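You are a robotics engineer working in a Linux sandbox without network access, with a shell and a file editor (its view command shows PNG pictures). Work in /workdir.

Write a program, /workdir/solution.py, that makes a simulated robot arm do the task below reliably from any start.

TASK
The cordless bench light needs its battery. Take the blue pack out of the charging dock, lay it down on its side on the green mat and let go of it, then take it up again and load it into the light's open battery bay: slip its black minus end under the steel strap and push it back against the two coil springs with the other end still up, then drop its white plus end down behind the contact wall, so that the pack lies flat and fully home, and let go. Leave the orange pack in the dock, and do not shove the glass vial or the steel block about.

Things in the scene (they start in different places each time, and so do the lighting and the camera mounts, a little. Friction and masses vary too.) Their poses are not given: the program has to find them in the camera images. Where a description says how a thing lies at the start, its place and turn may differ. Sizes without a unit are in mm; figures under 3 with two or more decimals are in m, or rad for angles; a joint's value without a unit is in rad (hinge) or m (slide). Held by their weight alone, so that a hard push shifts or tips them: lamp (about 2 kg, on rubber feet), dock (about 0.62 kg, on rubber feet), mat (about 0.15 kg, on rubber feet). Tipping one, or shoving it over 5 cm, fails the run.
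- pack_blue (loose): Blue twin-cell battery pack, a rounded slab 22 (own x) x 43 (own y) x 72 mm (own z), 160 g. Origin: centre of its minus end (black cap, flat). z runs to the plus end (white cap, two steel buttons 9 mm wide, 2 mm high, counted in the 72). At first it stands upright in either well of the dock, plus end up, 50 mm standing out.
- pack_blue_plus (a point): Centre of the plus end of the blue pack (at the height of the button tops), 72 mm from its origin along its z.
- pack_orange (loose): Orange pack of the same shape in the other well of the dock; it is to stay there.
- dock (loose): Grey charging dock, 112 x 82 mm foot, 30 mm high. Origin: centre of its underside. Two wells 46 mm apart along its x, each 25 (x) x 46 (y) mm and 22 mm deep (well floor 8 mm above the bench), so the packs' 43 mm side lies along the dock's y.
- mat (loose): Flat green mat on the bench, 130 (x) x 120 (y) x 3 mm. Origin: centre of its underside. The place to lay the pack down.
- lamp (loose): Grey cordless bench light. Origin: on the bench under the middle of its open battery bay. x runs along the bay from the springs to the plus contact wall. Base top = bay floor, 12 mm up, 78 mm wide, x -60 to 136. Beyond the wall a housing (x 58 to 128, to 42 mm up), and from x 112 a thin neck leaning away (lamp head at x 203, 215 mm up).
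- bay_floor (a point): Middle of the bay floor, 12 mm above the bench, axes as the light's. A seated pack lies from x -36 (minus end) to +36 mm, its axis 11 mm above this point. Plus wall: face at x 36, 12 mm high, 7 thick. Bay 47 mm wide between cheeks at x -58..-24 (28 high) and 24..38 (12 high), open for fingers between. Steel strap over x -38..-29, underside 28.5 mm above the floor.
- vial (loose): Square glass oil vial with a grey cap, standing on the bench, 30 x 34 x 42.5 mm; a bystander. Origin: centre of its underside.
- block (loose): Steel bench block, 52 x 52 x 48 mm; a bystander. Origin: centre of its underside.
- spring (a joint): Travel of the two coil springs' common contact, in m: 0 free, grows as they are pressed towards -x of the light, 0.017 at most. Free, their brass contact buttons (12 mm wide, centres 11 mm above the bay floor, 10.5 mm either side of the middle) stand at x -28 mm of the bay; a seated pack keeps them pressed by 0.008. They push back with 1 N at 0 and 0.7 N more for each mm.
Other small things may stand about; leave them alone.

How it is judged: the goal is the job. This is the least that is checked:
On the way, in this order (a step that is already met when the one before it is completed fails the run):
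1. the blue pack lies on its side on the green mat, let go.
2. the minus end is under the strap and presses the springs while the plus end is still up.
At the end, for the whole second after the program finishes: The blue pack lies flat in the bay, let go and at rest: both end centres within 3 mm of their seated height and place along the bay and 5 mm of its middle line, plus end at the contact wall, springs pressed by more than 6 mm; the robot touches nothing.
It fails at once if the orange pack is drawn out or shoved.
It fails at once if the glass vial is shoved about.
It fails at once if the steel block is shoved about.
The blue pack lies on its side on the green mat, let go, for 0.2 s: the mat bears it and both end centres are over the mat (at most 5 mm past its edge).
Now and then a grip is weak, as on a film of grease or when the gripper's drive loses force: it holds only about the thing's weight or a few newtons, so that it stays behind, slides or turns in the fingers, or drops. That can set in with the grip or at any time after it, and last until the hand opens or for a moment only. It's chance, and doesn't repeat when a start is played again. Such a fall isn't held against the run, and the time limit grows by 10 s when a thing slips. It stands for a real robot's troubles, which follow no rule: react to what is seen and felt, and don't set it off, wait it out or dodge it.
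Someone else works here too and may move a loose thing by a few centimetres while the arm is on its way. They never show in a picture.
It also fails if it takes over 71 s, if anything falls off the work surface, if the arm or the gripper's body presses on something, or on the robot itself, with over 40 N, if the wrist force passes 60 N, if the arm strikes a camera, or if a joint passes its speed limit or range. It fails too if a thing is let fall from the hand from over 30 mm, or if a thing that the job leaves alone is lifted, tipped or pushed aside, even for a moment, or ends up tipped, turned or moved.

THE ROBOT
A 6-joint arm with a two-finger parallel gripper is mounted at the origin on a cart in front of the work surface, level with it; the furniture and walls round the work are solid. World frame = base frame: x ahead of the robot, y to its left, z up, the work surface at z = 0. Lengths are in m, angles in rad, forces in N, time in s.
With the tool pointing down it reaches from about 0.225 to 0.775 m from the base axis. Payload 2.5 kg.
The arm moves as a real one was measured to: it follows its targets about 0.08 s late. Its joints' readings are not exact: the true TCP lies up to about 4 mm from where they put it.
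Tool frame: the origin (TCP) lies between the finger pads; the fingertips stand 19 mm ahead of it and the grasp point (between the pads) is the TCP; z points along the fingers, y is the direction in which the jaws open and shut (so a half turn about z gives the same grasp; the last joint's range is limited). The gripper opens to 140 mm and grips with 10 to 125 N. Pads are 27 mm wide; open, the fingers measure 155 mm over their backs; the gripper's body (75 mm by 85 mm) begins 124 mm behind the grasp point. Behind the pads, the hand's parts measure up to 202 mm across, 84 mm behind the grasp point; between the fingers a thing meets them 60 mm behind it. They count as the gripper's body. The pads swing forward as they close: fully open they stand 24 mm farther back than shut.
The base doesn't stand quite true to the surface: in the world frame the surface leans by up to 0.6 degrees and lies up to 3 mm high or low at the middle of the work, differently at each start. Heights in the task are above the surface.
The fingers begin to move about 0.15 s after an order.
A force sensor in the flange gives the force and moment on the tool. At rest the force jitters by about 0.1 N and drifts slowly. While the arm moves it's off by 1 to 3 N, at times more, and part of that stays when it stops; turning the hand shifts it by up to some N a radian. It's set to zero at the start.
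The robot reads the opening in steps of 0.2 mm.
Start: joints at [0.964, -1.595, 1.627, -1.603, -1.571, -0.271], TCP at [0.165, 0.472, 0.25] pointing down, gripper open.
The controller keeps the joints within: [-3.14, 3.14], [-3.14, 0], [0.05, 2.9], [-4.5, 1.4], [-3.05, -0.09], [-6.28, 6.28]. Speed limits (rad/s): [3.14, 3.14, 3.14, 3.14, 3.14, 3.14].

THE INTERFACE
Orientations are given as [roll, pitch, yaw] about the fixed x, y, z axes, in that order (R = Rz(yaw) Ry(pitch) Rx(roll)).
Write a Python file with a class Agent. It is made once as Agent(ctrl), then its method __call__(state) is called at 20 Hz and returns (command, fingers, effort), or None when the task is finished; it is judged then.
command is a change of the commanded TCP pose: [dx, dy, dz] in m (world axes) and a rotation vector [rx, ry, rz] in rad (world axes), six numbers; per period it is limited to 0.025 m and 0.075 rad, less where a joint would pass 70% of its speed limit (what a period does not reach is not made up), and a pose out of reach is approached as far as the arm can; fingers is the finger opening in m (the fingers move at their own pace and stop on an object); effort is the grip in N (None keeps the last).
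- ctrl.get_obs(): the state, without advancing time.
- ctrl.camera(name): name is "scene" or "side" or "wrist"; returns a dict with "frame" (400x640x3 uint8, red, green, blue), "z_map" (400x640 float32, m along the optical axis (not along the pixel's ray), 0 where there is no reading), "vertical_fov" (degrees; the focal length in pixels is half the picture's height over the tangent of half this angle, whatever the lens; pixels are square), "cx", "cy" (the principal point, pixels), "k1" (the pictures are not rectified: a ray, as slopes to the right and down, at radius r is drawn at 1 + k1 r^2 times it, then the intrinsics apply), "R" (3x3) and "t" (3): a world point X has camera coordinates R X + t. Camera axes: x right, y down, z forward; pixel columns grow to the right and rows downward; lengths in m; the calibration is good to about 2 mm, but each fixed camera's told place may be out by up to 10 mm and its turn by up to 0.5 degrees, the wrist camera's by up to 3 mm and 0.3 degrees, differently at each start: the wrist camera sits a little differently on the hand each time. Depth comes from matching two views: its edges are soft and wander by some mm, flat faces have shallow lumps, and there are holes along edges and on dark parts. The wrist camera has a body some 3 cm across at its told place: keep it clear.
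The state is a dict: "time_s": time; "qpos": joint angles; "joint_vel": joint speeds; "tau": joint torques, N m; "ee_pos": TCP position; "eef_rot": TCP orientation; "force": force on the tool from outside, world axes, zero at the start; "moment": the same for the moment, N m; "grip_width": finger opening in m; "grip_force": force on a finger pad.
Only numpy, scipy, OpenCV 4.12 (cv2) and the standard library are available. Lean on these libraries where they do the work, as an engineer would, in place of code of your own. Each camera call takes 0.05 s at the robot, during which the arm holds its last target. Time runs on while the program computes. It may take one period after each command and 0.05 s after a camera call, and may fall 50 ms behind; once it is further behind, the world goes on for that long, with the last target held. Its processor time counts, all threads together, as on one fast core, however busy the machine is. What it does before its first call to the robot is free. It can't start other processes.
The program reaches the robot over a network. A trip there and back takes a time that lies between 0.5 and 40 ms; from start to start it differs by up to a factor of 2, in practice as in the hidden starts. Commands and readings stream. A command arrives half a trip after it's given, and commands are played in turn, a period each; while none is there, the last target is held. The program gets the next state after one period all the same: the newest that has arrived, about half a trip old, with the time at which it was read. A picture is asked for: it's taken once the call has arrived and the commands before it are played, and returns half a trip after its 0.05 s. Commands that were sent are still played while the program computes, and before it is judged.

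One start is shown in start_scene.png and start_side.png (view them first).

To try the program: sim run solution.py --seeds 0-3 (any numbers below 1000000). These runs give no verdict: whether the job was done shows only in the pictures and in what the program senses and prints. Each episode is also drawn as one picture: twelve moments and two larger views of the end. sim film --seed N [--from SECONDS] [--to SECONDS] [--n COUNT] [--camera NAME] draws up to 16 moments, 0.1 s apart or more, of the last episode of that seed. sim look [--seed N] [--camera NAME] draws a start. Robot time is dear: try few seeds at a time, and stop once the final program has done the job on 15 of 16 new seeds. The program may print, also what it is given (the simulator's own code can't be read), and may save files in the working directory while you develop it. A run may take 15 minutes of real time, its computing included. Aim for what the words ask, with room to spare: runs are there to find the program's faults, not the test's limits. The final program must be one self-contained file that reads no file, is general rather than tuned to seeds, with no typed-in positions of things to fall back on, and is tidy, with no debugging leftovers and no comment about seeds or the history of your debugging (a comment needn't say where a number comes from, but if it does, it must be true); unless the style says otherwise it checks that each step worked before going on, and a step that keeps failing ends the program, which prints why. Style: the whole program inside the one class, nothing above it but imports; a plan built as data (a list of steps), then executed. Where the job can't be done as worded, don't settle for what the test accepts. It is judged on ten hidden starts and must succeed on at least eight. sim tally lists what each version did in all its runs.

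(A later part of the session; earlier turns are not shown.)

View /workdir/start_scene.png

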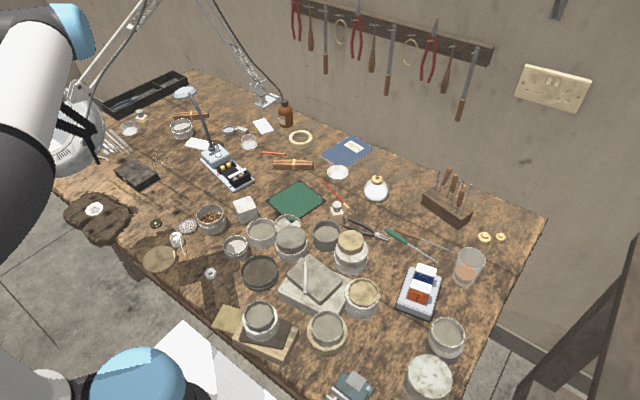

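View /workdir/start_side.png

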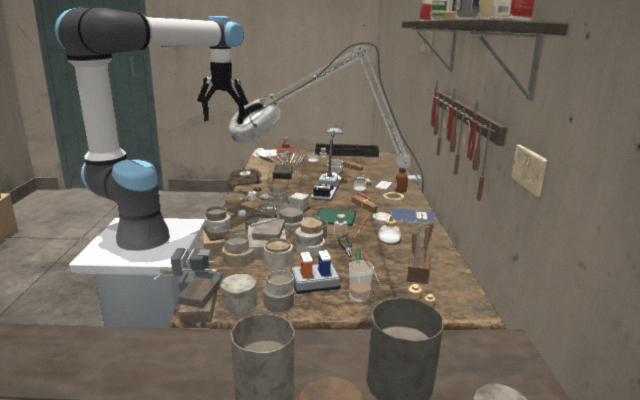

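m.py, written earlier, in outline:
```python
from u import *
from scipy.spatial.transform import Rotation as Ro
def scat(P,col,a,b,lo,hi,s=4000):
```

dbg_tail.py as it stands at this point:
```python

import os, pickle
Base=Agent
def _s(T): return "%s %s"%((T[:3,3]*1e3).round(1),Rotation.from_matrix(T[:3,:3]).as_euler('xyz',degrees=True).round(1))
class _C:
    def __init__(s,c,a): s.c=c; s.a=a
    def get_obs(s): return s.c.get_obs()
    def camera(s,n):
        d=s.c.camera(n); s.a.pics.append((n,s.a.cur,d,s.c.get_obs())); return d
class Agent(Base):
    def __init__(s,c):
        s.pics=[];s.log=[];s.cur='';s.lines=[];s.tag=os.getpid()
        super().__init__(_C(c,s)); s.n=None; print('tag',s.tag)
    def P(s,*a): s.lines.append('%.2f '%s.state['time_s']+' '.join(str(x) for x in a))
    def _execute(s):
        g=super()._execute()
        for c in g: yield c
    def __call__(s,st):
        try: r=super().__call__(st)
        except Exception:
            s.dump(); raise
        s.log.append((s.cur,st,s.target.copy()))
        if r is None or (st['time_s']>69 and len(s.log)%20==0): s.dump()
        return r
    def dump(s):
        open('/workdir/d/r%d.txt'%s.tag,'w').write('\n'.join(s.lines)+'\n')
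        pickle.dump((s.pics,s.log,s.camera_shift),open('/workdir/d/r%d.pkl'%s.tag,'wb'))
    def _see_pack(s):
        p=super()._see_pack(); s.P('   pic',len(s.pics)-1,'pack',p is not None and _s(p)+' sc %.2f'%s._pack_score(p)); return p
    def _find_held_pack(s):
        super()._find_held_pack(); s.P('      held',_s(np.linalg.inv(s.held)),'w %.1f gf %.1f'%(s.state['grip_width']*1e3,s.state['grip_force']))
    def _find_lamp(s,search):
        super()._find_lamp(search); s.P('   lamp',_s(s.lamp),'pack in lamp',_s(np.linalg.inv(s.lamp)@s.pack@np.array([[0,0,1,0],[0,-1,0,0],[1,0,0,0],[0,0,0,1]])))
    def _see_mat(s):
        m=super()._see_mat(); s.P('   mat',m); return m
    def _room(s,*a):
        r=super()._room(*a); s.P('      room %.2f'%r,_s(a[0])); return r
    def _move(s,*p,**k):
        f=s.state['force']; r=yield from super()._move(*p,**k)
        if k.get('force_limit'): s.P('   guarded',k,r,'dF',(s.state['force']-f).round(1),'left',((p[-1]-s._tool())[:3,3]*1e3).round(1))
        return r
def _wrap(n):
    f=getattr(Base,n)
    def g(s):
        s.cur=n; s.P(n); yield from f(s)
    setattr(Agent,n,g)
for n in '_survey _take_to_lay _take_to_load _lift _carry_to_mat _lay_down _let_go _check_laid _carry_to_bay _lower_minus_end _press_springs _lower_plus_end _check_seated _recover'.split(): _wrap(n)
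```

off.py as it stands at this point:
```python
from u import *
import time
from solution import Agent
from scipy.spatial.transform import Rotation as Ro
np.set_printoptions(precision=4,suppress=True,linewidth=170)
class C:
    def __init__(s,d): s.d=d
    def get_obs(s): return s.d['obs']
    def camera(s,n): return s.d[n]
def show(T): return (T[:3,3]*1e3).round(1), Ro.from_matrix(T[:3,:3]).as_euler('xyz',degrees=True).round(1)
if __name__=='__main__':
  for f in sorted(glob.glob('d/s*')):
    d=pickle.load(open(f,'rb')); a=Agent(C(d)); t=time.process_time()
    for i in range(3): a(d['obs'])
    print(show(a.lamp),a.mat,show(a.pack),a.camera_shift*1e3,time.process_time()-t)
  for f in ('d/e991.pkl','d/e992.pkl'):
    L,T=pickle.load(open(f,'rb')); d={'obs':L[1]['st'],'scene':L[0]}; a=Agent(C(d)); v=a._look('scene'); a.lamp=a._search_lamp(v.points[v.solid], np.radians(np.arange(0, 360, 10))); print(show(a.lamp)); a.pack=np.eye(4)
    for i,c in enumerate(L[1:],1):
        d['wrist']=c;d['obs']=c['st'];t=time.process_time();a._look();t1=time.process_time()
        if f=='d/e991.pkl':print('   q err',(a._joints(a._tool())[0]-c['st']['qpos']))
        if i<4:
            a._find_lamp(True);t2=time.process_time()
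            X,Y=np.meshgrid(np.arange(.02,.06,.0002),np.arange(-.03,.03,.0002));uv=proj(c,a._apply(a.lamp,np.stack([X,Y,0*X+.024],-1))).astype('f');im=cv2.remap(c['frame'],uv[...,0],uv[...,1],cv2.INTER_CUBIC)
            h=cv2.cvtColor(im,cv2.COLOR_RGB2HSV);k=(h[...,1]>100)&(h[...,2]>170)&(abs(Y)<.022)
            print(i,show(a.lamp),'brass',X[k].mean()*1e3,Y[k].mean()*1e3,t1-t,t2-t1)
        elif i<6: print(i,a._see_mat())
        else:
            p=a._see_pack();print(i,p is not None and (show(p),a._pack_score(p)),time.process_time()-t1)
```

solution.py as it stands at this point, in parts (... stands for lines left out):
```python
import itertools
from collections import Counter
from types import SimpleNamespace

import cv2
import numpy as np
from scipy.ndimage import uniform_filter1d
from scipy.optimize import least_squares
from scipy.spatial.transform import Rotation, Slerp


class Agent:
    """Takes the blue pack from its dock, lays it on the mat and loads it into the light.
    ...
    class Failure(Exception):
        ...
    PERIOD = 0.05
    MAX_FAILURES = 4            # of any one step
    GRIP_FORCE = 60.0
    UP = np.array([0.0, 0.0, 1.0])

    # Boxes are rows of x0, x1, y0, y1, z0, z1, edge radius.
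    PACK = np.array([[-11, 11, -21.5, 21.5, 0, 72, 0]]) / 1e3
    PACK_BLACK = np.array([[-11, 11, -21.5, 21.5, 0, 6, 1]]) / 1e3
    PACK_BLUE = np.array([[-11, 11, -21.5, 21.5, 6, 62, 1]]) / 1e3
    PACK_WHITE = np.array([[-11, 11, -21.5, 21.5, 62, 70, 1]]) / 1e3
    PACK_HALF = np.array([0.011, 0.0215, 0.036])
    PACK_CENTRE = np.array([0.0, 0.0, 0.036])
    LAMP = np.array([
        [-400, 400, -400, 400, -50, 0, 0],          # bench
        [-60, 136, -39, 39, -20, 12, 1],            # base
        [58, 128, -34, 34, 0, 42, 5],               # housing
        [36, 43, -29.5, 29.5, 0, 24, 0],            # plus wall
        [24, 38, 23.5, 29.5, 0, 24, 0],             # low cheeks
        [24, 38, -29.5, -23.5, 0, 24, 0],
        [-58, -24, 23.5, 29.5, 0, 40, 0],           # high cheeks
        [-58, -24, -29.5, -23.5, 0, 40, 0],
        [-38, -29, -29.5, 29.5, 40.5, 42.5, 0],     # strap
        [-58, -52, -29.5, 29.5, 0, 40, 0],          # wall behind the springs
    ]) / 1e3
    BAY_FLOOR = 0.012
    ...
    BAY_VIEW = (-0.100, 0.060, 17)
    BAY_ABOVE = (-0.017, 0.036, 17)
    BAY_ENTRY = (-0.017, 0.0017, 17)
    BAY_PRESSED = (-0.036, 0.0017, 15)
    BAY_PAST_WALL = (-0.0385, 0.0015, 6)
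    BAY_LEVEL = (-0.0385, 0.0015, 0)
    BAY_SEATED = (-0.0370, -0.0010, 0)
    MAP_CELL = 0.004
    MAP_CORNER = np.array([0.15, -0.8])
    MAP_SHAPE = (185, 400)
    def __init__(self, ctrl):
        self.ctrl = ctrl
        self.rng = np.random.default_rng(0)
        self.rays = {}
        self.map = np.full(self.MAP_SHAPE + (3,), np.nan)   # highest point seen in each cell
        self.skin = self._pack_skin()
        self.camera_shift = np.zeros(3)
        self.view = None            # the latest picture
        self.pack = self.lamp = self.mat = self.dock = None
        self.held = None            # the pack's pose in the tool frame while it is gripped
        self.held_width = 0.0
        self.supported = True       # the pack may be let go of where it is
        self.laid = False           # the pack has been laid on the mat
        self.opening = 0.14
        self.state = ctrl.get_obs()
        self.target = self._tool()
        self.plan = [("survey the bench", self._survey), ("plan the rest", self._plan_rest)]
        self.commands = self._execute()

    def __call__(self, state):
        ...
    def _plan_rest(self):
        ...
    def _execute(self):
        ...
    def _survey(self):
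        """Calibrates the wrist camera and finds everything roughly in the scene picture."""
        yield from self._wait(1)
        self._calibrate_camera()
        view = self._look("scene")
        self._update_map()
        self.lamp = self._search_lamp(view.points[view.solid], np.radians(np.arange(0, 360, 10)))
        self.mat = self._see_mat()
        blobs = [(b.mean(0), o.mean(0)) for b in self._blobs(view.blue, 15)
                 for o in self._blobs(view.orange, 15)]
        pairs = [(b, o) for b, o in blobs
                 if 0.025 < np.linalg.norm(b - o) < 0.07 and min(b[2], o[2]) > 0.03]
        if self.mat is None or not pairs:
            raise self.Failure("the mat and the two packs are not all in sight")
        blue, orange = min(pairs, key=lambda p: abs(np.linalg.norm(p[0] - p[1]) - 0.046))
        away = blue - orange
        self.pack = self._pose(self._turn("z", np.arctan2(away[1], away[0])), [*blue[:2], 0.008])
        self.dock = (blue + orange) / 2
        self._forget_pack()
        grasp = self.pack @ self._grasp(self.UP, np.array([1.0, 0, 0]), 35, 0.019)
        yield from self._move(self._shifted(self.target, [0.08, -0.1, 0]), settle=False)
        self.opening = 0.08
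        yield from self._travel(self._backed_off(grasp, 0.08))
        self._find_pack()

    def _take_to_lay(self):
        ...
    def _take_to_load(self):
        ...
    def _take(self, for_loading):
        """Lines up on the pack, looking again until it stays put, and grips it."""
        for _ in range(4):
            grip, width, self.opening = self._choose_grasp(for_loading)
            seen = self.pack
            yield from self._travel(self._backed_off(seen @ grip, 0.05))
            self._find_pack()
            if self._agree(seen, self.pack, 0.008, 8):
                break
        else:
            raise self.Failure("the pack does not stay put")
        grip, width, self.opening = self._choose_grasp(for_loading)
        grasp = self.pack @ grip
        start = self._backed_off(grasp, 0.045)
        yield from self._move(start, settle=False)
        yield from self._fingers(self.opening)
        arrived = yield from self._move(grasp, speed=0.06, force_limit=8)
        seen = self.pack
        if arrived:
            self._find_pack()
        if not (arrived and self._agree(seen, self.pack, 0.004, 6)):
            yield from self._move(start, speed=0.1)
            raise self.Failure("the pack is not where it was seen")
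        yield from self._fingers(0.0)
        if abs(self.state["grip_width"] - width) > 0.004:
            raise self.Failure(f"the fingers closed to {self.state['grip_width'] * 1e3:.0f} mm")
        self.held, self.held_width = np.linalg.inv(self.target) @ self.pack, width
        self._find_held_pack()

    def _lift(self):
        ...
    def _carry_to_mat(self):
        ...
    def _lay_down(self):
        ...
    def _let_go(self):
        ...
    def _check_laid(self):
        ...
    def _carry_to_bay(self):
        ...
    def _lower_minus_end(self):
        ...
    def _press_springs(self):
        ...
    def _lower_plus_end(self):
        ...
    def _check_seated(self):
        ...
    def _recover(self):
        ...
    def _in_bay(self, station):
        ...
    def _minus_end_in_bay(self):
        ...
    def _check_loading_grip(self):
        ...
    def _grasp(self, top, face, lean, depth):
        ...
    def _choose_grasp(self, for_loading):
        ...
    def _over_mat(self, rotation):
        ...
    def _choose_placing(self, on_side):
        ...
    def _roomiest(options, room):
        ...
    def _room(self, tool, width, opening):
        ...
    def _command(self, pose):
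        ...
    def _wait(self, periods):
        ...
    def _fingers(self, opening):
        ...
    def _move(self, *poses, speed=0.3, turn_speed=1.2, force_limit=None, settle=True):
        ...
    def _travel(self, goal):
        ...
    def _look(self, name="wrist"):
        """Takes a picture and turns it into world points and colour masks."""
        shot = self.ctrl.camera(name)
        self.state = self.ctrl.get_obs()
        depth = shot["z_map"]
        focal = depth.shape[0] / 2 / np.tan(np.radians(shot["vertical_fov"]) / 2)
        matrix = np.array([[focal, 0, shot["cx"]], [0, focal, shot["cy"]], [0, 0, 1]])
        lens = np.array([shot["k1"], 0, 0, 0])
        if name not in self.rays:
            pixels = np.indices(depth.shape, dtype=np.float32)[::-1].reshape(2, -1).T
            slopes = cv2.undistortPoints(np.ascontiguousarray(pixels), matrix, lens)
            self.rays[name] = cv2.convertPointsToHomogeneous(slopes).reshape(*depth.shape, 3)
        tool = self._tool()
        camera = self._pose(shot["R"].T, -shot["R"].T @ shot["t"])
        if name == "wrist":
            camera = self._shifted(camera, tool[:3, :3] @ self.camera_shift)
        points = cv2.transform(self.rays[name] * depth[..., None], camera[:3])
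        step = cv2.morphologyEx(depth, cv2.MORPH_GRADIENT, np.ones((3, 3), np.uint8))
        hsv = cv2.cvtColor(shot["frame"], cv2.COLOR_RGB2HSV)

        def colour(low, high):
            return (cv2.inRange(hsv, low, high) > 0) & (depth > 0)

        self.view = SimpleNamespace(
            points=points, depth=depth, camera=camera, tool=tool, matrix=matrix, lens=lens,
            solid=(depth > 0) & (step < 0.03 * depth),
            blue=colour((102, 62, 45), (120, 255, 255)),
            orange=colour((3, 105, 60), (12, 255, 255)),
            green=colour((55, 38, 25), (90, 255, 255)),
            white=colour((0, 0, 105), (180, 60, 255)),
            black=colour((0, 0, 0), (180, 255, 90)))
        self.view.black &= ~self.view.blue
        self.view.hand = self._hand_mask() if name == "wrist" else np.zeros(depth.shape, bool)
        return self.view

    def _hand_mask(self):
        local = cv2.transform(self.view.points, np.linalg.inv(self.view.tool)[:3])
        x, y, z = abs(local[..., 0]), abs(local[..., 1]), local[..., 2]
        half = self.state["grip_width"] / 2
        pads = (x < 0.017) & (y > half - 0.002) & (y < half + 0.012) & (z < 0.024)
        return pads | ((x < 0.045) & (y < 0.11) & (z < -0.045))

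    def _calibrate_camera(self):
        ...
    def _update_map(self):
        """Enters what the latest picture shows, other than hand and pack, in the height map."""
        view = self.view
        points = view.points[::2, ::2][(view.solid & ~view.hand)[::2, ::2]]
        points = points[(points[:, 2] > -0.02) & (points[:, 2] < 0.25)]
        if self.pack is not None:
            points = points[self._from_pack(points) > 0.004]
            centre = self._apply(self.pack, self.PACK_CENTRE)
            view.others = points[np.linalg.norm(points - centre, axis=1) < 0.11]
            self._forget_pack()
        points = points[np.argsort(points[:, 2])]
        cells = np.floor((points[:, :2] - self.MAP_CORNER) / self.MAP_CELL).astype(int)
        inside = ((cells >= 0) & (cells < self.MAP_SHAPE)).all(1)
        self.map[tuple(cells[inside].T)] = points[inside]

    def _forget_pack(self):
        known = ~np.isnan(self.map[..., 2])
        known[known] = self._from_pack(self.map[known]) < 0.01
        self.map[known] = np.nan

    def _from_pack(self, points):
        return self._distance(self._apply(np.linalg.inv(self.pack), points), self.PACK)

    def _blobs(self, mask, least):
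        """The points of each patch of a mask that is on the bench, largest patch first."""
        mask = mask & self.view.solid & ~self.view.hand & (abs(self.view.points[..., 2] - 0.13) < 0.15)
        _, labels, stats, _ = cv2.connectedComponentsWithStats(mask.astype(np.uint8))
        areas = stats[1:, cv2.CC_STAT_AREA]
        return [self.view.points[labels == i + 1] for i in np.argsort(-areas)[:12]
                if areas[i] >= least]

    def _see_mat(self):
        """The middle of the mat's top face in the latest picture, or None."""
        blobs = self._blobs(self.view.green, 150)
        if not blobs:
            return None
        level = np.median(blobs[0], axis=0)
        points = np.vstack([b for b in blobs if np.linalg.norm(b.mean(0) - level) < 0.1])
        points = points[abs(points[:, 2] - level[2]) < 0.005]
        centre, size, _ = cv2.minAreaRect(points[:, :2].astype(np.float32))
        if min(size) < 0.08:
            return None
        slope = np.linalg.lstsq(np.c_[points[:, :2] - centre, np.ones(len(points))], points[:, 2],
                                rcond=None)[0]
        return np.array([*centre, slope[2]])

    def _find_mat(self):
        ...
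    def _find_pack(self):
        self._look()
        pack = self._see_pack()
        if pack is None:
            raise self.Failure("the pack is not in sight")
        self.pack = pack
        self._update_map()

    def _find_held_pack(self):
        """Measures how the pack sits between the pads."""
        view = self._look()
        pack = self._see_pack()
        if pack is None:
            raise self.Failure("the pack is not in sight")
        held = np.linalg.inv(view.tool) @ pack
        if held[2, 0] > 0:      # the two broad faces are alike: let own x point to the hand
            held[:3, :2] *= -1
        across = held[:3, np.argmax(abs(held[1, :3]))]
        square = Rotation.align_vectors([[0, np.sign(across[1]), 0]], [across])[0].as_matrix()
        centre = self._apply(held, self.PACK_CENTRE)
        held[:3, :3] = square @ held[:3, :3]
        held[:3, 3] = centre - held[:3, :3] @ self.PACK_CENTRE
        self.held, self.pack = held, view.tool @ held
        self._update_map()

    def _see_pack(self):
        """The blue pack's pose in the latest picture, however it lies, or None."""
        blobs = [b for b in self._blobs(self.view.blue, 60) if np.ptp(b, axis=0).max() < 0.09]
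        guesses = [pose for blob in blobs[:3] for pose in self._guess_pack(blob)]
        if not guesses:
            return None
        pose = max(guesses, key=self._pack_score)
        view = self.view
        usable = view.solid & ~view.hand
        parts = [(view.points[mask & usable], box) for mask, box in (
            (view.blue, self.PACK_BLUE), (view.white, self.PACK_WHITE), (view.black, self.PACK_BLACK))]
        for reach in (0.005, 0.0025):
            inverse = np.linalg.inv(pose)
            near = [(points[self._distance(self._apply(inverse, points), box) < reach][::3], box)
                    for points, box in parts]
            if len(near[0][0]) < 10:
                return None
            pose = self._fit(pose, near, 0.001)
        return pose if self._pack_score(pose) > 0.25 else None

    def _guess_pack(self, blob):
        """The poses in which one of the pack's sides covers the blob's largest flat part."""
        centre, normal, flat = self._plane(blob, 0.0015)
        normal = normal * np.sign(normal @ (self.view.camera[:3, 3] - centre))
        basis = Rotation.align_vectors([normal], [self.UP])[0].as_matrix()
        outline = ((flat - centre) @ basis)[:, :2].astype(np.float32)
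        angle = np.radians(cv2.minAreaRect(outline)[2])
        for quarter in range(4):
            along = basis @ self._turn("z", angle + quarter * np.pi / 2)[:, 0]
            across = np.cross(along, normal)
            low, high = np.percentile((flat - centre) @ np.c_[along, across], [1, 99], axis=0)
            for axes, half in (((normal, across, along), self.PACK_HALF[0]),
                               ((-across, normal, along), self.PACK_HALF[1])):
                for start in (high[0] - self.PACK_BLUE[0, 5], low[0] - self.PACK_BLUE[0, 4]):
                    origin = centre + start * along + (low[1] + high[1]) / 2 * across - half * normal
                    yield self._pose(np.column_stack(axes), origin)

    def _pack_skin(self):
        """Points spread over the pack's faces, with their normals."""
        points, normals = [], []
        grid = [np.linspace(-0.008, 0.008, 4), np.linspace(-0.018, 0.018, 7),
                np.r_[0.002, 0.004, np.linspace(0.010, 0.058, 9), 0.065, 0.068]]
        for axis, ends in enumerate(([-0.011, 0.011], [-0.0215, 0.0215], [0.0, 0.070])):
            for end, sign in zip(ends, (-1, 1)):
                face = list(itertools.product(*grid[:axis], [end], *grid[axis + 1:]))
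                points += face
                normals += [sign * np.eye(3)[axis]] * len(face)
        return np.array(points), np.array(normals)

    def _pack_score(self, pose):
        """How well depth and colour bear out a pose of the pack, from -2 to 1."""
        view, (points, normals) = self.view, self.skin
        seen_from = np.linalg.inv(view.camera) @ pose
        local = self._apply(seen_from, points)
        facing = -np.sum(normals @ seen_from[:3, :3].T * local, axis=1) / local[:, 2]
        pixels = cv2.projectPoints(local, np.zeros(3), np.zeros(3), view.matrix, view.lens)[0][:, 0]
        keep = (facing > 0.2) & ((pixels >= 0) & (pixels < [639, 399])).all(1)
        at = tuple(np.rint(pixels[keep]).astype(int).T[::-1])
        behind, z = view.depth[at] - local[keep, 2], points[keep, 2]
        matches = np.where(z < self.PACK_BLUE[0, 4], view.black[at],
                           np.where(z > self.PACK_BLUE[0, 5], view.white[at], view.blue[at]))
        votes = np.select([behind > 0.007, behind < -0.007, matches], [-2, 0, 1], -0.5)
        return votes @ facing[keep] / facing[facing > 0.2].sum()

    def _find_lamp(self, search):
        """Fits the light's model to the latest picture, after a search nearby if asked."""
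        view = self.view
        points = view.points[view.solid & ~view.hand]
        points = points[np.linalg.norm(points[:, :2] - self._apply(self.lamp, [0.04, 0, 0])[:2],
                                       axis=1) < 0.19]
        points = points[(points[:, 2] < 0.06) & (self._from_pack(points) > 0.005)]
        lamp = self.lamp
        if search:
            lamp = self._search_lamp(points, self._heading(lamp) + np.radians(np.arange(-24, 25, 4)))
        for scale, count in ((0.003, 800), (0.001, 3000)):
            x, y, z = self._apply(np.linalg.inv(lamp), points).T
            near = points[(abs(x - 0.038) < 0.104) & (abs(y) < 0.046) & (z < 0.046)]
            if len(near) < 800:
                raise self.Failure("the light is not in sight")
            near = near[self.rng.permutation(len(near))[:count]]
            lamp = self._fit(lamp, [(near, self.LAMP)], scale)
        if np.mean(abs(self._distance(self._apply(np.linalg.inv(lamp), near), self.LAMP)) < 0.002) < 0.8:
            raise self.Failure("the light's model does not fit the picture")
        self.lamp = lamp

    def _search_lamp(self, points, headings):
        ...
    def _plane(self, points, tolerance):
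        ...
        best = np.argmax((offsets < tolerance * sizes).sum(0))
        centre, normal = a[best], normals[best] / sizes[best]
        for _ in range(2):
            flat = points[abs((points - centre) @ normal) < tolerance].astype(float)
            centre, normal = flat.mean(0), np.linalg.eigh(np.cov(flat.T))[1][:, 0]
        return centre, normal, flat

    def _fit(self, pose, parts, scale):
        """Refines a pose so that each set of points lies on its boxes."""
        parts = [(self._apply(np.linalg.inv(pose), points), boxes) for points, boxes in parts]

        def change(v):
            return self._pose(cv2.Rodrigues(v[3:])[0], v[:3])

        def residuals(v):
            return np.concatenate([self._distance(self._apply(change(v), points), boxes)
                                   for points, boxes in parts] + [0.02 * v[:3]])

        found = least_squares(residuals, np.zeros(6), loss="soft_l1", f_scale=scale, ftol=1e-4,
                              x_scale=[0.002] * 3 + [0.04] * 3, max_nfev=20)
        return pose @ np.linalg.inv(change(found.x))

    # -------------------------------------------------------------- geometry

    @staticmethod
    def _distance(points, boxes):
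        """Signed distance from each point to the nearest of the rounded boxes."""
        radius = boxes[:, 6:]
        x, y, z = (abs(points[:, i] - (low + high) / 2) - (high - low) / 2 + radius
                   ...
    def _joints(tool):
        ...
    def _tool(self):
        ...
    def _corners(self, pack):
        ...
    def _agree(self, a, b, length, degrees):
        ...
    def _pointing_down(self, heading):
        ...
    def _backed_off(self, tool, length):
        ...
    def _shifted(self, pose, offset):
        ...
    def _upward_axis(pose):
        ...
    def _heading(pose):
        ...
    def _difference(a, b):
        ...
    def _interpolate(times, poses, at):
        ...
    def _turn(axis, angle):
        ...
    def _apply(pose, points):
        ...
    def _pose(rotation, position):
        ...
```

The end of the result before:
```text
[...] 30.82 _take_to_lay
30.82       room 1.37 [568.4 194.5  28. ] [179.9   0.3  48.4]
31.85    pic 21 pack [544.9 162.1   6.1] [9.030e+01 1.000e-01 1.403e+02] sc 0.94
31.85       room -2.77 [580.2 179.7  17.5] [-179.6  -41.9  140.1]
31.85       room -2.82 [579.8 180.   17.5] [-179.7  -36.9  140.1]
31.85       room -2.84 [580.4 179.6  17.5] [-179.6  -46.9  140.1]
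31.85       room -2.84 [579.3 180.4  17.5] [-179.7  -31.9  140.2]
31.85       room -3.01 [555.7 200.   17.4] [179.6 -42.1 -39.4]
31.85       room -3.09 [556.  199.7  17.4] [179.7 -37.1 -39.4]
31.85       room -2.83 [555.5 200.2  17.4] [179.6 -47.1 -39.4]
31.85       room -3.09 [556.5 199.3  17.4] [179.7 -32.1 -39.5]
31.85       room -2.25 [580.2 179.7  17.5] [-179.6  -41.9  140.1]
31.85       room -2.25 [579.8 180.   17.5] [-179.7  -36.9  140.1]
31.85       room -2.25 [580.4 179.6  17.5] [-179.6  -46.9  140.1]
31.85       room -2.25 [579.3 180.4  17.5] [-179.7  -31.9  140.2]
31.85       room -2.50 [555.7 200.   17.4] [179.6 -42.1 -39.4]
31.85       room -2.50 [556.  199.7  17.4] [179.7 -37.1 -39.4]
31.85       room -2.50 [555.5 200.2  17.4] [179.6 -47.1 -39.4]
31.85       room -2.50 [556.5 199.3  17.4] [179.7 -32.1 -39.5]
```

```bash
cd /workdir; cat > pv.py <<'E'
from off import *
import sys
def load(tag,i):
    pics,log,sh=pickle.load(open('d/r%s.pkl'%tag,'rb')); n,cur,c,st=pics[i]; a=Agent(C({'obs':st,n:c})); a.camera_shift=sh; v=a._look(n); return a,v,c,cur
def panel(tag,i,box=(220,100,460,340),s=2):
    a,v,c,cur=load(tag,i); im=c['frame'].copy(); mk=np.full_like(im,128); mk[v.white]=255; mk[v.black]=0; mk[v.blue]=(0,0,255); mk[v.green]=(0,200,0); mk[v.hand]=(200,0,200); mk[~v.solid]=(255,128,0)
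    x0,y0,x1,y1=box; z=lambda im:cv2.resize(im[y0:y1,x0:x1],None,fx=s,fy=s,interpolation=0); im,mk=z(im),z(mk)
    p=a._see_pack()
    if p is not None:
        X=a._apply(np.linalg.inv(v.camera)@p,a._corners(np.eye(4))); uv=(cv2.projectPoints(X,np.zeros(3),np.zeros(3),v.matrix,v.lens)[0][:,0]-[x0,y0]+.5)*s
        for j in range(8):
            for b in(1,2,4):
                if not j&b: cv2.line(im,tuple(uv[j].round().astype(int)),tuple(uv[j|b].round().astype(int)),(255,0,0),1)
    cv2.putText(im,'%s %d %s'%(tag,i,cur),(0,15),0,.5,(255,255,0)); return np.vstack([im,mk])
if __name__=='__main__':
    L=[x.split(':') for x in sys.argv[1:]]; P=[panel(t,int(i)) for t,i in L]
    while len(P)>3 and len(P)%3:P.append(P[0]*0)
    save('a.png',np.vstack([np.hstack(P[i:i+3]) for i in range(0,len(P),3)]))
E
python3 pv.py 1260:2 1261:4 1261:5 1261:12 1261:13 1261:19
```

View /workdir/a.png

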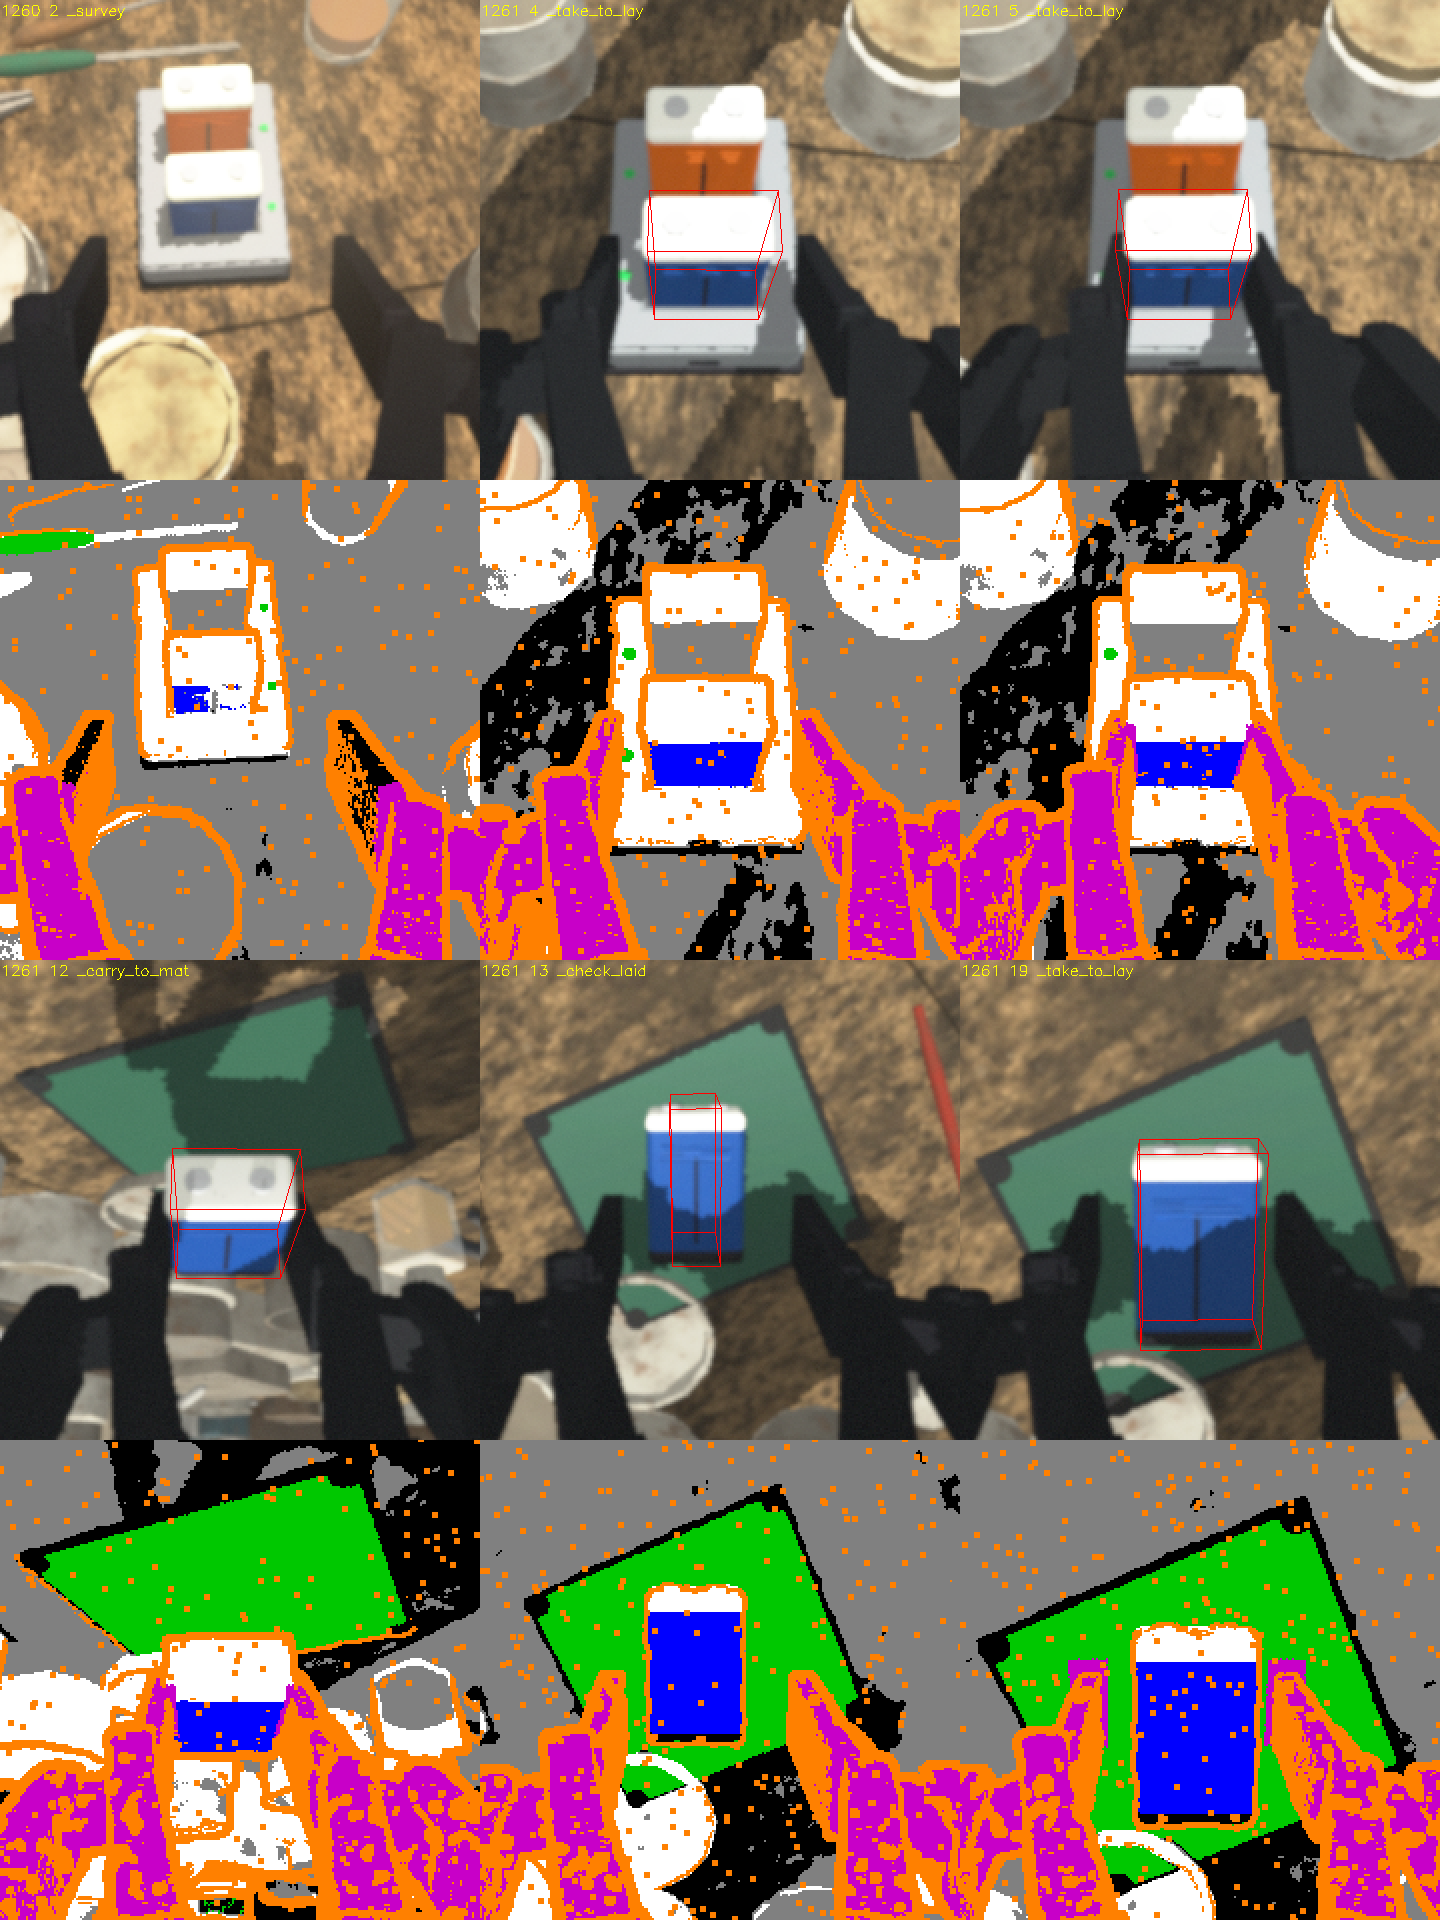

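```bash
cd /workdir; cat > o3.py <<'E'
from pv import *
a,v,c,_=load(1260,2); print(c['frame'][205:215:3,305:350:6].reshape(-1,3).tolist()); print(c['frame'][225:235:5,305:350:10].reshape(-1,3).tolist())
a,v,c,_=load(1261,19); p=a._see_pack(); 
X,Y=np.meshgrid(np.arange(-.01,.08,.0001),np.arange(-.03,.03,.0001)); s=np.sign(p[2,0])
W=a._apply(np.linalg.inv(v.camera)@p,np.stack([0*X+.011*s,Y,X],-1).reshape(-1,3)); uv=cv2.projectPoints(W,np.zeros(3),np.zeros(3),v.matrix,v.lens)[0].reshape(*X.shape,2).astype('f')
im=cv2.remap(c['frame'],uv[...,0],uv[...,1],cv2.INTER_CUBIC)
for i in range(0,900,50): cv2.line(im,(i,0),(i,20),(255,255,0)); cv2.putText(im,str(i//10-10),(i,32),0,.4,(255,255,0))
from m import scat,turbo
Q=a._apply(np.linalg.inv(p),v.points[v.depth>0]); Q=Q[(abs(Q[:,1])<.03)&(Q[:,2]>-.01)&(Q[:,2]<.08)]; Q[:,0]*=-s
k=(Q[:,2]>.02)&(Q[:,2]<.05); A=scat(Q[k],turbo(Q[k,2],0,.07),1,0,(-.045,-.015),(.045,.015),10000)
k=abs(Q[:,1])<.015; B=scat(Q[k],turbo(abs(Q[k,1]),0,.015),2,0,(-.01,-.015),(.08,.015),10000)
save('a.png',np.vstack([im[:,:899],A[:,:899],B[:,:899]]))
E
python3 o3.py
```

View /workdir/a.png

```text
[[92, 98, 113], [87, 95, 116], [92, 103, 127], [92, 100, 123], [91, 97, 115], [94, 100, 119], [94, 100, 119], [112, 115, 126], [101, 102, 111], [80, 89, 109], [85, 94, 114], [90, 97, 116], [92, 97, 114], [88, 95, 114], [93, 98, 118], [116, 117, 124], [106, 109, 113], [82, 91, 113], [84, 92, 114], [85, 93, 113], [87, 94, 113], [91, 97, 115], [90, 96, 116], [122, 121, 123], [121, 120, 119], [79, 87, 109], [84, 91, 115], [83, 91, 112], [88, 93, 112], [87, 94, 115], [90, 98, 117], [125, 125, 123]]
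[[234, 232, 225], [235, 232, 225], [235, 232, 225], [235, 234, 226], [235, 233, 225], [233, 231, 224], [228, 224, 218], [223, 219, 211], [199, 195, 185], [194, 190, 178]]
```

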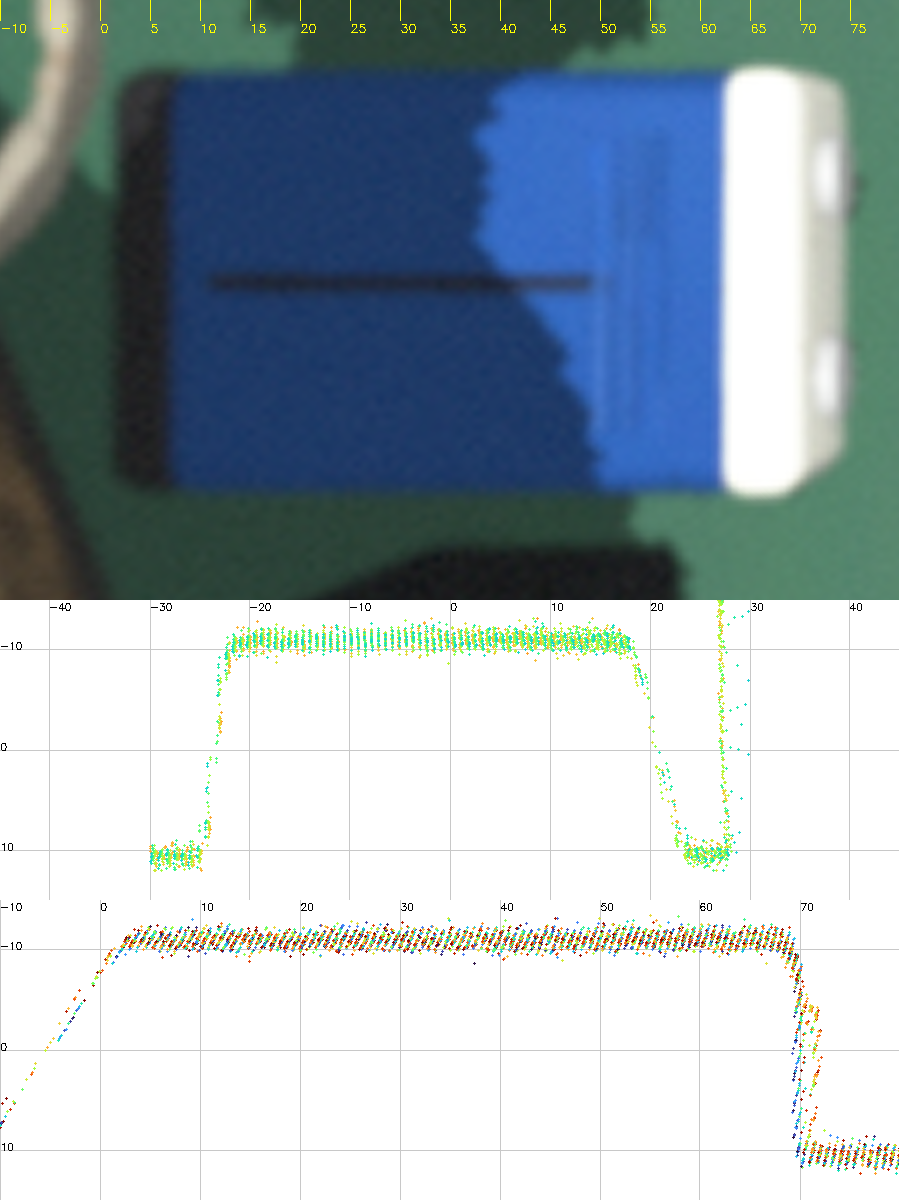

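```bash
cd /workdir; python3 - <<'E'
s=open('solution.py').read()
def rep(a,b,n=1):
    global s
    assert s.count(a)>=1,a
    s=s.replace(a,b)
def between(a,b,new):
    global s
    i=s.index(a);j=s.index(b,i); s=s[:i]+new+s[j:]
between("    PACK_BLACK =","    PACK_HALF =","""    PACK_BODY = np.array([[-11, 11, -21.5, 21.5, 0, 70, 3]]) / 1e3
    PACK_BLUE = np.array([[-20, 20, -20.5, 20.5, 7.5, 62, 0]]) / 1e3    # its broad face's outline
""")
rep("from scipy.ndimage import uniform_filter1d","from scipy.ndimage import distance_transform_edt, uniform_filter1d")
between("        def colour(low, high):","        self.view.hand =",'''        def colour(low, high):
            return cv2.inRange(hsv, low, high) > 0

        # Glare washes colours out, so the limits are wide.
        bluish = cv2.subtract(shot["frame"][..., 2], shot["frame"][..., 0]) > 14
        self.view = SimpleNamespace(
            points=points, depth=depth, camera=camera, tool=tool, matrix=matrix, lens=lens,
            solid=(depth > 0) & (step < 0.03 * depth), saturation=hsv[..., 1],
            blue=colour((102, 32, 40), (130, 255, 255)) & bluish,
            orange=colour((3, 105, 60), (12, 255, 255)),
            green=colour((50, 28, 25), (92, 255, 255)),
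            white=colour((0, 0, 105), (180, 60, 255)),
            black=colour((0, 0, 0), (180, 255, 100)))
''')
between("    def _blobs(self","    def _see_mat(",'''    def _patches(self, mask, least):
        """The masks of the connected patches of a colour on the bench, largest first."""
        view = self.view
        usable = view.solid & ~view.hand & (abs(view.points[..., 2] - 0.13) < 0.15)
        joined = cv2.dilate((mask & usable).astype(np.uint8), np.ones((7, 7), np.uint8))
        count, labels = cv2.connectedComponents(joined)
        areas = np.bincount(labels[mask & usable], minlength=count)
        return [(labels == i) & mask for i in np.argsort(-areas)[:8] if areas[i] >= least]

    def _blobs(self, mask, least):
        return [self.view.points[patch & self.view.solid] for patch in self._patches(mask, least)]

''')
between("    def _see_pack(self","    def _guess_pack(",'''    def _see_pack(self):
        """The blue pack's pose in the latest picture, however it lies, or None."""
        view = self.view
        best = (0.2, None, None)
        for patch in self._patches(view.blue, 50)[:4]:
            patch &= view.saturation > 0.5 * np.percentile(view.saturation[patch], 95)
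            blob = view.points[patch & view.solid]
            if len(blob) > 40 and np.ptp(np.percentile(blob, [2, 98], axis=0), axis=0).max() < 0.085:
                for pose in self._guess_pack(blob):
                    best = max(best, (self._pack_score(pose, blob), pose, patch), key=lambda b: b[0])
        _, pose, patch = best
        if pose is None:
            return None
        outline = self._outline(patch)
        points = view.points[(patch | view.white) & view.solid & ~view.hand]
        for reach in (0.005, 0.0025):
            local = self._apply(np.linalg.inv(pose), points)
            near = (self._distance(local, self.PACK_BODY) < reach) & (local[:, 2] > 0.007)
            near &= (local[:, 2] > self.PACK_BLUE[0, 5]) | patch[(patch | view.white) & view.solid & ~view.hand]
            if near.sum() < 30:
                return None
            pose = self._fit(pose, points[near][::3], self.PACK_BODY, 0.001, outline, self.PACK_BLUE)
        return pose if self._pack_score(pose, view.points[patch & view.solid]) > 0.25 else None

    def _outline(self, patch):
        """Points on the rim of a patch in a wrist picture; their depth is taken from just inside."""
        view = self.view
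        left, top, width, height = cv2.boundingRect(patch.astype(np.uint8))
        box = np.s_[top:top + height, left:left + width]
        nearest = distance_transform_edt(~(patch & view.solid)[box], return_distances=False,
                                         return_indices=True)
        contours = cv2.findContours(patch[box].astype(np.uint8), cv2.RETR_EXTERNAL,
                                    cv2.CHAIN_APPROX_NONE)[0]
        rim = tuple(np.vstack(contours)[:, 0].T[::-1])
        depth = view.depth[box][tuple(nearest)][rim]
        return self._apply(view.camera, self.rays["wrist"][box][rim] * depth[:, None])

''')
rep("near &= (local[:, 2] > self.PACK_BLUE[0, 5]) | patch[(patch | view.white) & view.solid & ~view.hand]","near &= patch[coloured] | (local[:, 2] > self.PACK_BLUE[0, 5])")
rep("        points = view.points[(patch | view.white) & view.solid & ~view.hand]\n","        coloured = (patch | view.white) & view.solid & ~view.hand\n        points = view.points[coloured]\n")
rep("near = (self._distance(local, self.PACK_BODY) < reach) & (local[:, 2] > 0.007)","near = self._distance(local, self.PACK_BODY) < reach")
rep('''    def _pack_score(self, pose):
        """How well depth and colour bear out a pose of the pack, from -2 to 1."""''','''    def _pack_score(self, pose, blob):
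        """How well depth, colour and the blue blob bear out a pose of the pack; 1 at best."""''')
rep("        return votes @ facing[keep] / facing[facing > 0.2].sum()","""        strays = self._distance(self._apply(np.linalg.inv(pose), blob[::5]), self.PACK_BODY) > 0.003
        return votes @ facing[keep] / facing[facing > 0.2].sum() - 1.5 * strays.mean()""")
rep("votes = np.select([behind > 0.007, behind < -0.007, matches]","votes = np.select([behind > 0.007, behind < -0.007, matches]")
rep("np.r_[0.002, 0.004, np.linspace(0.010, 0.058, 9), 0.065, 0.068]","np.r_[0.003, 0.005, np.linspace(0.011, 0.059, 9), 0.065, 0.067]")
between("    def _fit(self","    # -------------------------------------------------------------- geometry",'''    def _fit(self, pose, points, boxes, scale, rim=None, bounds=None):
        """Refines a pose so that the points lie on the boxes, and any rim within its bounds."""
        def moved(v):
            return self._pose(cv2.Rodrigues(v[3:])[0], v[:3]) @ inverse

        def residuals(v):
            parts = [self._distance(self._apply(moved(v), points), boxes), 0.02 * v[:3]]
            if rim is not None:
                parts.append(2 * np.maximum(self._distance(self._apply(moved(v), rim), bounds), 0))
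            return np.concatenate(parts)

        inverse = np.linalg.inv(pose)
        found = least_squares(residuals, np.zeros(6), loss="cauchy", f_scale=scale, ftol=1e-5,
                              x_scale=[0.002] * 3 + [0.04] * 3, max_nfev=25)
        return np.linalg.inv(moved(found.x))

''')
rep("self._fit(lamp, [(near, self.LAMP)], scale)","self._fit(lamp, near, self.LAMP, scale)")
rep("        pads = (x < 0.017) & (y > half - 0.002) & (y < half + 0.012) & (z < 0.024)","        pads = (x < 0.017) & (y > max(half - 0.002, 0.0215)) & (y < half + 0.014) & (z < 0.024)")
rep('''        if abs(self.state["grip_width"] - width) > 0.004:''','''        if not -0.007 < self.state["grip_width"] - width < 0.003:''')
rep('''        self.plan = [("survey the bench", self._survey), ("plan the rest", self._plan_rest)]''','''        self.plan = [("survey the bench", self._survey),
                     ("go to the dock", self._go_to_dock),
                     ("plan the rest", self._plan_rest)]''')
rep('''        self._forget_pack()
        grasp = self.pack''','''        self._forget_pack()

    def _go_to_dock(self):
        """Looks at the pack with the hand leaning away from the orange one."""
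        grasp = self.pack''')
rep('''        yield from self._move(self._shifted(self.target, [0.08, -0.1, 0]), settle=False)
        self.opening = 0.08
        yield from self._travel(self._backed_off(grasp, 0.08))
''','''        self.opening = 0.07
        yield from self._travel(self._backed_off(grasp, 0.08))
''')
open('solution.py','w').write(s)
t=open('dbg_tail.py').read()
t=t.replace("+' sc %.2f'%s._pack_score(p))","+' sc %.2f'%s.sc)").replace("    def _find_held_pack","    def _pack_score(s,*a):\n        s.sc=super()._pack_score(*a); return s.sc\n    def _find_held_pack").replace("'_survey ","'_survey _go_to_dock ")
open('dbg_tail.py','w').write(t)
E
cat > o4.py <<'E'
from pv import *
for tag in sys.argv[1:]:
  pics,log,sh=pickle.load(open('d/r%s.pkl'%tag,'rb'))
  for i,(n,cur,c,st) in enumerate(pics):
    if n!='wrist' or i<2: continue
    a=Agent(C({'obs':st,n:c})); a.camera_shift=sh; v=a._look(n); t=time.process_time(); p=a._see_pack()
    print(tag,i,cur,p is not None and ((p[:3,3]*1e3).round(1),p[:3,2].round(3),p[:3,0].round(3),'intool',(a._apply(np.linalg.inv(v.tool)@p,a.PACK_CENTRE)*1e3).round(1)),round(time.process_time()-t,3))
E
export OMP_NUM_THREADS=1 OPENBLAS_NUM_THREADS=1; python3 o4.py 1260 1261; sed -i 's/(show(p),a._pack_score(p))/show(p)/' off.py; python3 off.py | grep -v 'q err'
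```

```text
1260 2 _survey (array([ 512.3, -184.9,    7.2]), array([0.024, 0.017, 1.   ]), array([-0.988,  0.152,  0.021]), 'intool', array([  7.4,  -5.5, 106.9])) 0.051
1260 3 _survey (array([ 512.3, -184.8,    7.2]), array([0.029, 0.009, 1.   ]), array([-0.987,  0.155,  0.027]), 'intool', array([  7.5,  -5.3, 107. ])) 0.043
1260 4 _survey (array([ 512.3, -185. ,    7.1]), array([0.028, 0.018, 0.999]), array([-0.988,  0.154,  0.025]), 'intool', array([  7.4,  -5.4, 107.1])) 0.047
1260 6 _survey (array([ 512.3, -185. ,    7.1]), array([0.023, 0.005, 1.   ]), array([-0.989,  0.144,  0.022]), 'intool', array([  7.4,  -4.9, 107. ])) 0.048
1261 2 _survey (array([ 535.5, -227.2,   10.1]), array([ 0.007, -0.016,  1.   ]), array([ 0.989,  0.145, -0.004]), 'intool', array([-6.1,  0.6, 93.7])) 0.051
1261 3 _take_to_lay (array([ 536. , -226.9,   10.4]), array([ 0.001, -0.008,  1.   ]), array([0.987, 0.159, 0.   ]), 'intool', array([ 0.4,  1.4, 72.8])) 0.062
1261 4 _take_to_lay (array([ 536. , -226.1,   10.1]), array([-0.004,  0.005,  1.   ]), array([0.988, 0.156, 0.003]), 'intool', array([ 0.3, -0.7, 23.4])) 0.051
1261 5 _take_to_lay (array([ 535.7, -225.7,   10.1]), array([-0.007,  0.006,  1.   ]), array([0.988, 0.157, 0.006]), 'intool', array([ 0.3, -0. , 24. ])) 0.046
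1261 6 _lift (array([ 535.5, -225.4,   23.5]), array([-0.005, -0.   ,  1.   ]), array([0.988, 0.157, 0.005]), 'intool', array([ 0.3, -0.1, 24.1])) 0.042
1261 7 _recover (array([ 536.2, -226.1,   10.5]), array([0.002, 0.009, 1.   ]), array([ 0.988,  0.154, -0.004]), 'intool', array([-0. , -0.6, 83.1])) 0.048
1261 8 _take_to_lay (array([ 535.9, -225.9,   10.5]), array([0.006, 0.007, 1.   ]), array([ 0.988,  0.157, -0.007]), 'intool', array([ 0.5,  0.7, 73.4])) 0.046
1261 9 _take_to_lay (array([ 536. , -225.2,   10.1]), array([-0.003,  0.006,  1.   ]), array([0.989, 0.15 , 0.002]), 'intool', array([ 0.3,  0.6, 23.5])) 0.041
1261 10 _take_to_lay (array([ 535.9, -226.3,   10.1]), array([-0.005,  0.014,  1.   ]), array([0.986, 0.164, 0.003]), 'intool', array([ 0.3, -0.1, 24. ])) 0.047
1261 11 _lift (array([ 535.7, -226.2,   23.5]), array([-0.002,  0.011,  1.   ]), array([0.988, 0.156, 0.001]), 'intool', array([ 0.4, -0.1, 24.1])) 0.045
1261 12 _carry_to_mat (array([544.9, 163. ,  52.8]), array([ 0.65 ,  0.76 , -0.004]), array([-0.001,  0.006,  1.   ]), 'intool', array([ 0.7, -0.2, 24.2])) 0.04
1261 13 _check_laid (array([544.5, 161.6,  16.2]), array([ 0.642,  0.767, -0.002]), array([ 0.004, -0.001,  1.   ]), 'intool', array([-1. , -3.1, 76.6])) 0.041
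1261 14 _recover (array([544.5, 161.7,  16.4]), array([ 0.642,  0.767, -0.004]), array([ 0.008, -0.002,  1.   ]), 'intool', array([-1.1, -3.1, 76.5])) 0.037
1261 15 _recover (array([544.6, 161.6,  16.3]), array([ 0.64 ,  0.768, -0.004]), array([ 0.008, -0.002,  1.   ]), 'intool', array([-1.1, -3.1, 76.5])) 0.038
1261 16 _take_to_lay (array([544.5, 161.9,  16.3]), array([ 0.644,  0.765, -0.003]), array([ 0.006, -0.002,  1.   ]), 'intool', array([-4.3,  2.4, 61.6])) 0.05
1261 17 _recover (array([544.5, 161.8,  16.4]), array([ 0.644,  0.765, -0.002]), array([ 0.004, -0.001,  1.   ]), 'intool', array([-4.3,  2.5, 61.6])) 0.049
1261 18 _take_to_lay (array([544.9, 161.8,  16.4]), array([ 0.639,  0.769, -0.004]), array([0.003, 0.003, 1.   ]), 'intool', array([-4.3,  2.5, 61.7])) 0.052
1261 19 _take_to_lay (array([545.1, 162. ,  16.4]), array([ 0.635,  0.773, -0.004]), array([0.006, 0.001, 1.   ]), 'intool', array([-3.9,  2.4, 11.7])) 0.054
1261 20 _recover (array([544.5, 161.3,  16.5]), array([ 0.641,  0.768, -0.004]), array([ 0.008, -0.002,  1.   ]), 'intool', array([ -4.9,   2.6, 116.7])) 0.046
1261 21 _take_to_lay (array([544.8, 161.7,  16.5]), array([ 0.64 ,  0.768, -0.006]), array([0.006, 0.003, 1.   ]), 'intool', array([-4.1,  2.9, 61.7])) 0.05
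(array([497.4, 420.6,   5. ]), array([ 0.,  0., 80.])) [0.5577 0.2032 0.0044] (array([ 536.5, -206.3,    8. ]), array([  0. ,   0. , -22.7])) [1.8001 0.6546 0.2221] 0.708567579
(array([488. , 404. ,  -7.3]), array([ 0.,  0., 90.])) [ 0.5919  0.2075 -0.0026] (array([ 498.8, -171.6,    8. ]), array([  0. ,   0. , 178.5])) [-0.2986  0.9107  1.4773] 0.990904461
(array([527. , 386.3,  11.6]), array([ 0.,  0., 70.])) [0.5694 0.1881 0.0117] (array([ 524.1, -230. ,    8. ]), array([0. , 0. , 7.1])) [1.3421 0.3042 1.6973] 1.1322470090000003
(array([537. , 398.3,  -0.1]), array([  0.,   0., 110.])) [0.6021 0.1911 0.002 ] (array([ 505.5, -188.3,    8. ]), array([  0. ,   0. , 167.1])) [0.9133 3.0368 0.785 ] 1.0432029729999996
(array([477.4, 408.6,   0.7]), array([ 0.,  0., 80.])) [0.585  0.1973 0.0026] (array([ 494.2, -175.6,    8. ]), array([  0. ,   0. , 160.1])) [-2.1399  0.2552 -0.8039] 0.999281882
(array([541.4, 364.6,   5.5]), array([ 0.,  0., 80.])) [0.5783 0.1714 0.0093] (array([ 490.8, -210. ,    8. ]), array([  0. ,   0. , 159.9])) [-0.6721  1.0818 -2.0241] 0.978708567
(array([527. , 386.3,  11.6]), array([ 0.,  0., 70.]))
1 (array([528.1, 385. ,   3.8]), array([ 0.1,  0.4, 73. ])) brass 38.159900990098905 0.2995709570955279 0.02704585599999998 0.1275061019999999
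2 (array([528.9, 385.4,   5. ]), array([ 0.1,  0.4, 73.3])) brass 38.73959140542433 0.21919690031683192 0.00905825600000032 0.1726292540000003
3 (array([529.2, 385.6,   5.1]), array([ 0. ,  0.4, 73.4])) brass 38.99989356040435 0.3213766187686663 0.00911103099999977 0.17789339700000006
4 [0.5688 0.1849 0.0069]
5 [0.5691 0.1855 0.007 ]
6 False 0.006059559999999742
7 False 0.004863806999999554
8 (array([ 533.9, -223.1,    9.5]), array([ 0.1, -0.6,  8.9])) 0.04190020400000005
9 (array([ 534. , -222.3,    6. ]), array([   1. ,    0.2, -171.1])) 0.05110367999999976
10 (array([ 532.9, -225.4,    9.8]), array([ 0.9, -0.6,  9.8])) 0.04553041499999999
11 (array([ 535.4, -224.9,   10. ]), array([   0.9,   -0.8, -170.3])) 0.056208145000000265
12 (array([ 538.3, -227.1,   11. ]), array([-0.1,  0.1,  9.5])) 0.044947320000000346
(array([537. , 398.3,  -0.1]), array([  0.,   0., 110.]))
1 (array([531.3, 393.5,  -2. ]), array([  0.6,   0.5, 105.1])) brass 38.38330494037467 -0.04879045996610828 0.03058316300000108 0.15398633399999895
2 (array([532.4, 393.3,  -0.6]), array([  0.6,   0.6, 105.7])) brass 39.72686769899472 -1.347405596305525 0.008551023000000768 0.1690398489999989
3 (array([530.7, 393.8,  -0.4]), array([  0.6,   0.6, 104.9])) brass 39.273702882483256 -2.0938802660755558 0.008835744000000645 0.20541867600000074
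4 [0.5929 0.1847 0.002 ]
5 [0.5928 0.1851 0.0022]
6 False 0.00614678099999999
7 (array([ 504.8, -185.3,    8.3]), array([ -1.6,   0.2, -10.1])) 0.04700489200000035
8 (array([ 504.7, -185.1,    8.3]), array([-0.3,  0.9, -9.6])) 0.04265480599999982
9 (array([ 505.8, -183.5,    5. ]), array([ -0.6,  -1.1, 171.4])) 0.06724809000000143
10 False 0.002579113000001243
11 False 0.004790797000000069
12 (array([ 508.7, -192.8,    9.7]), array([-0.8,  0.3, -9. ])) 0.06021331600000046
```

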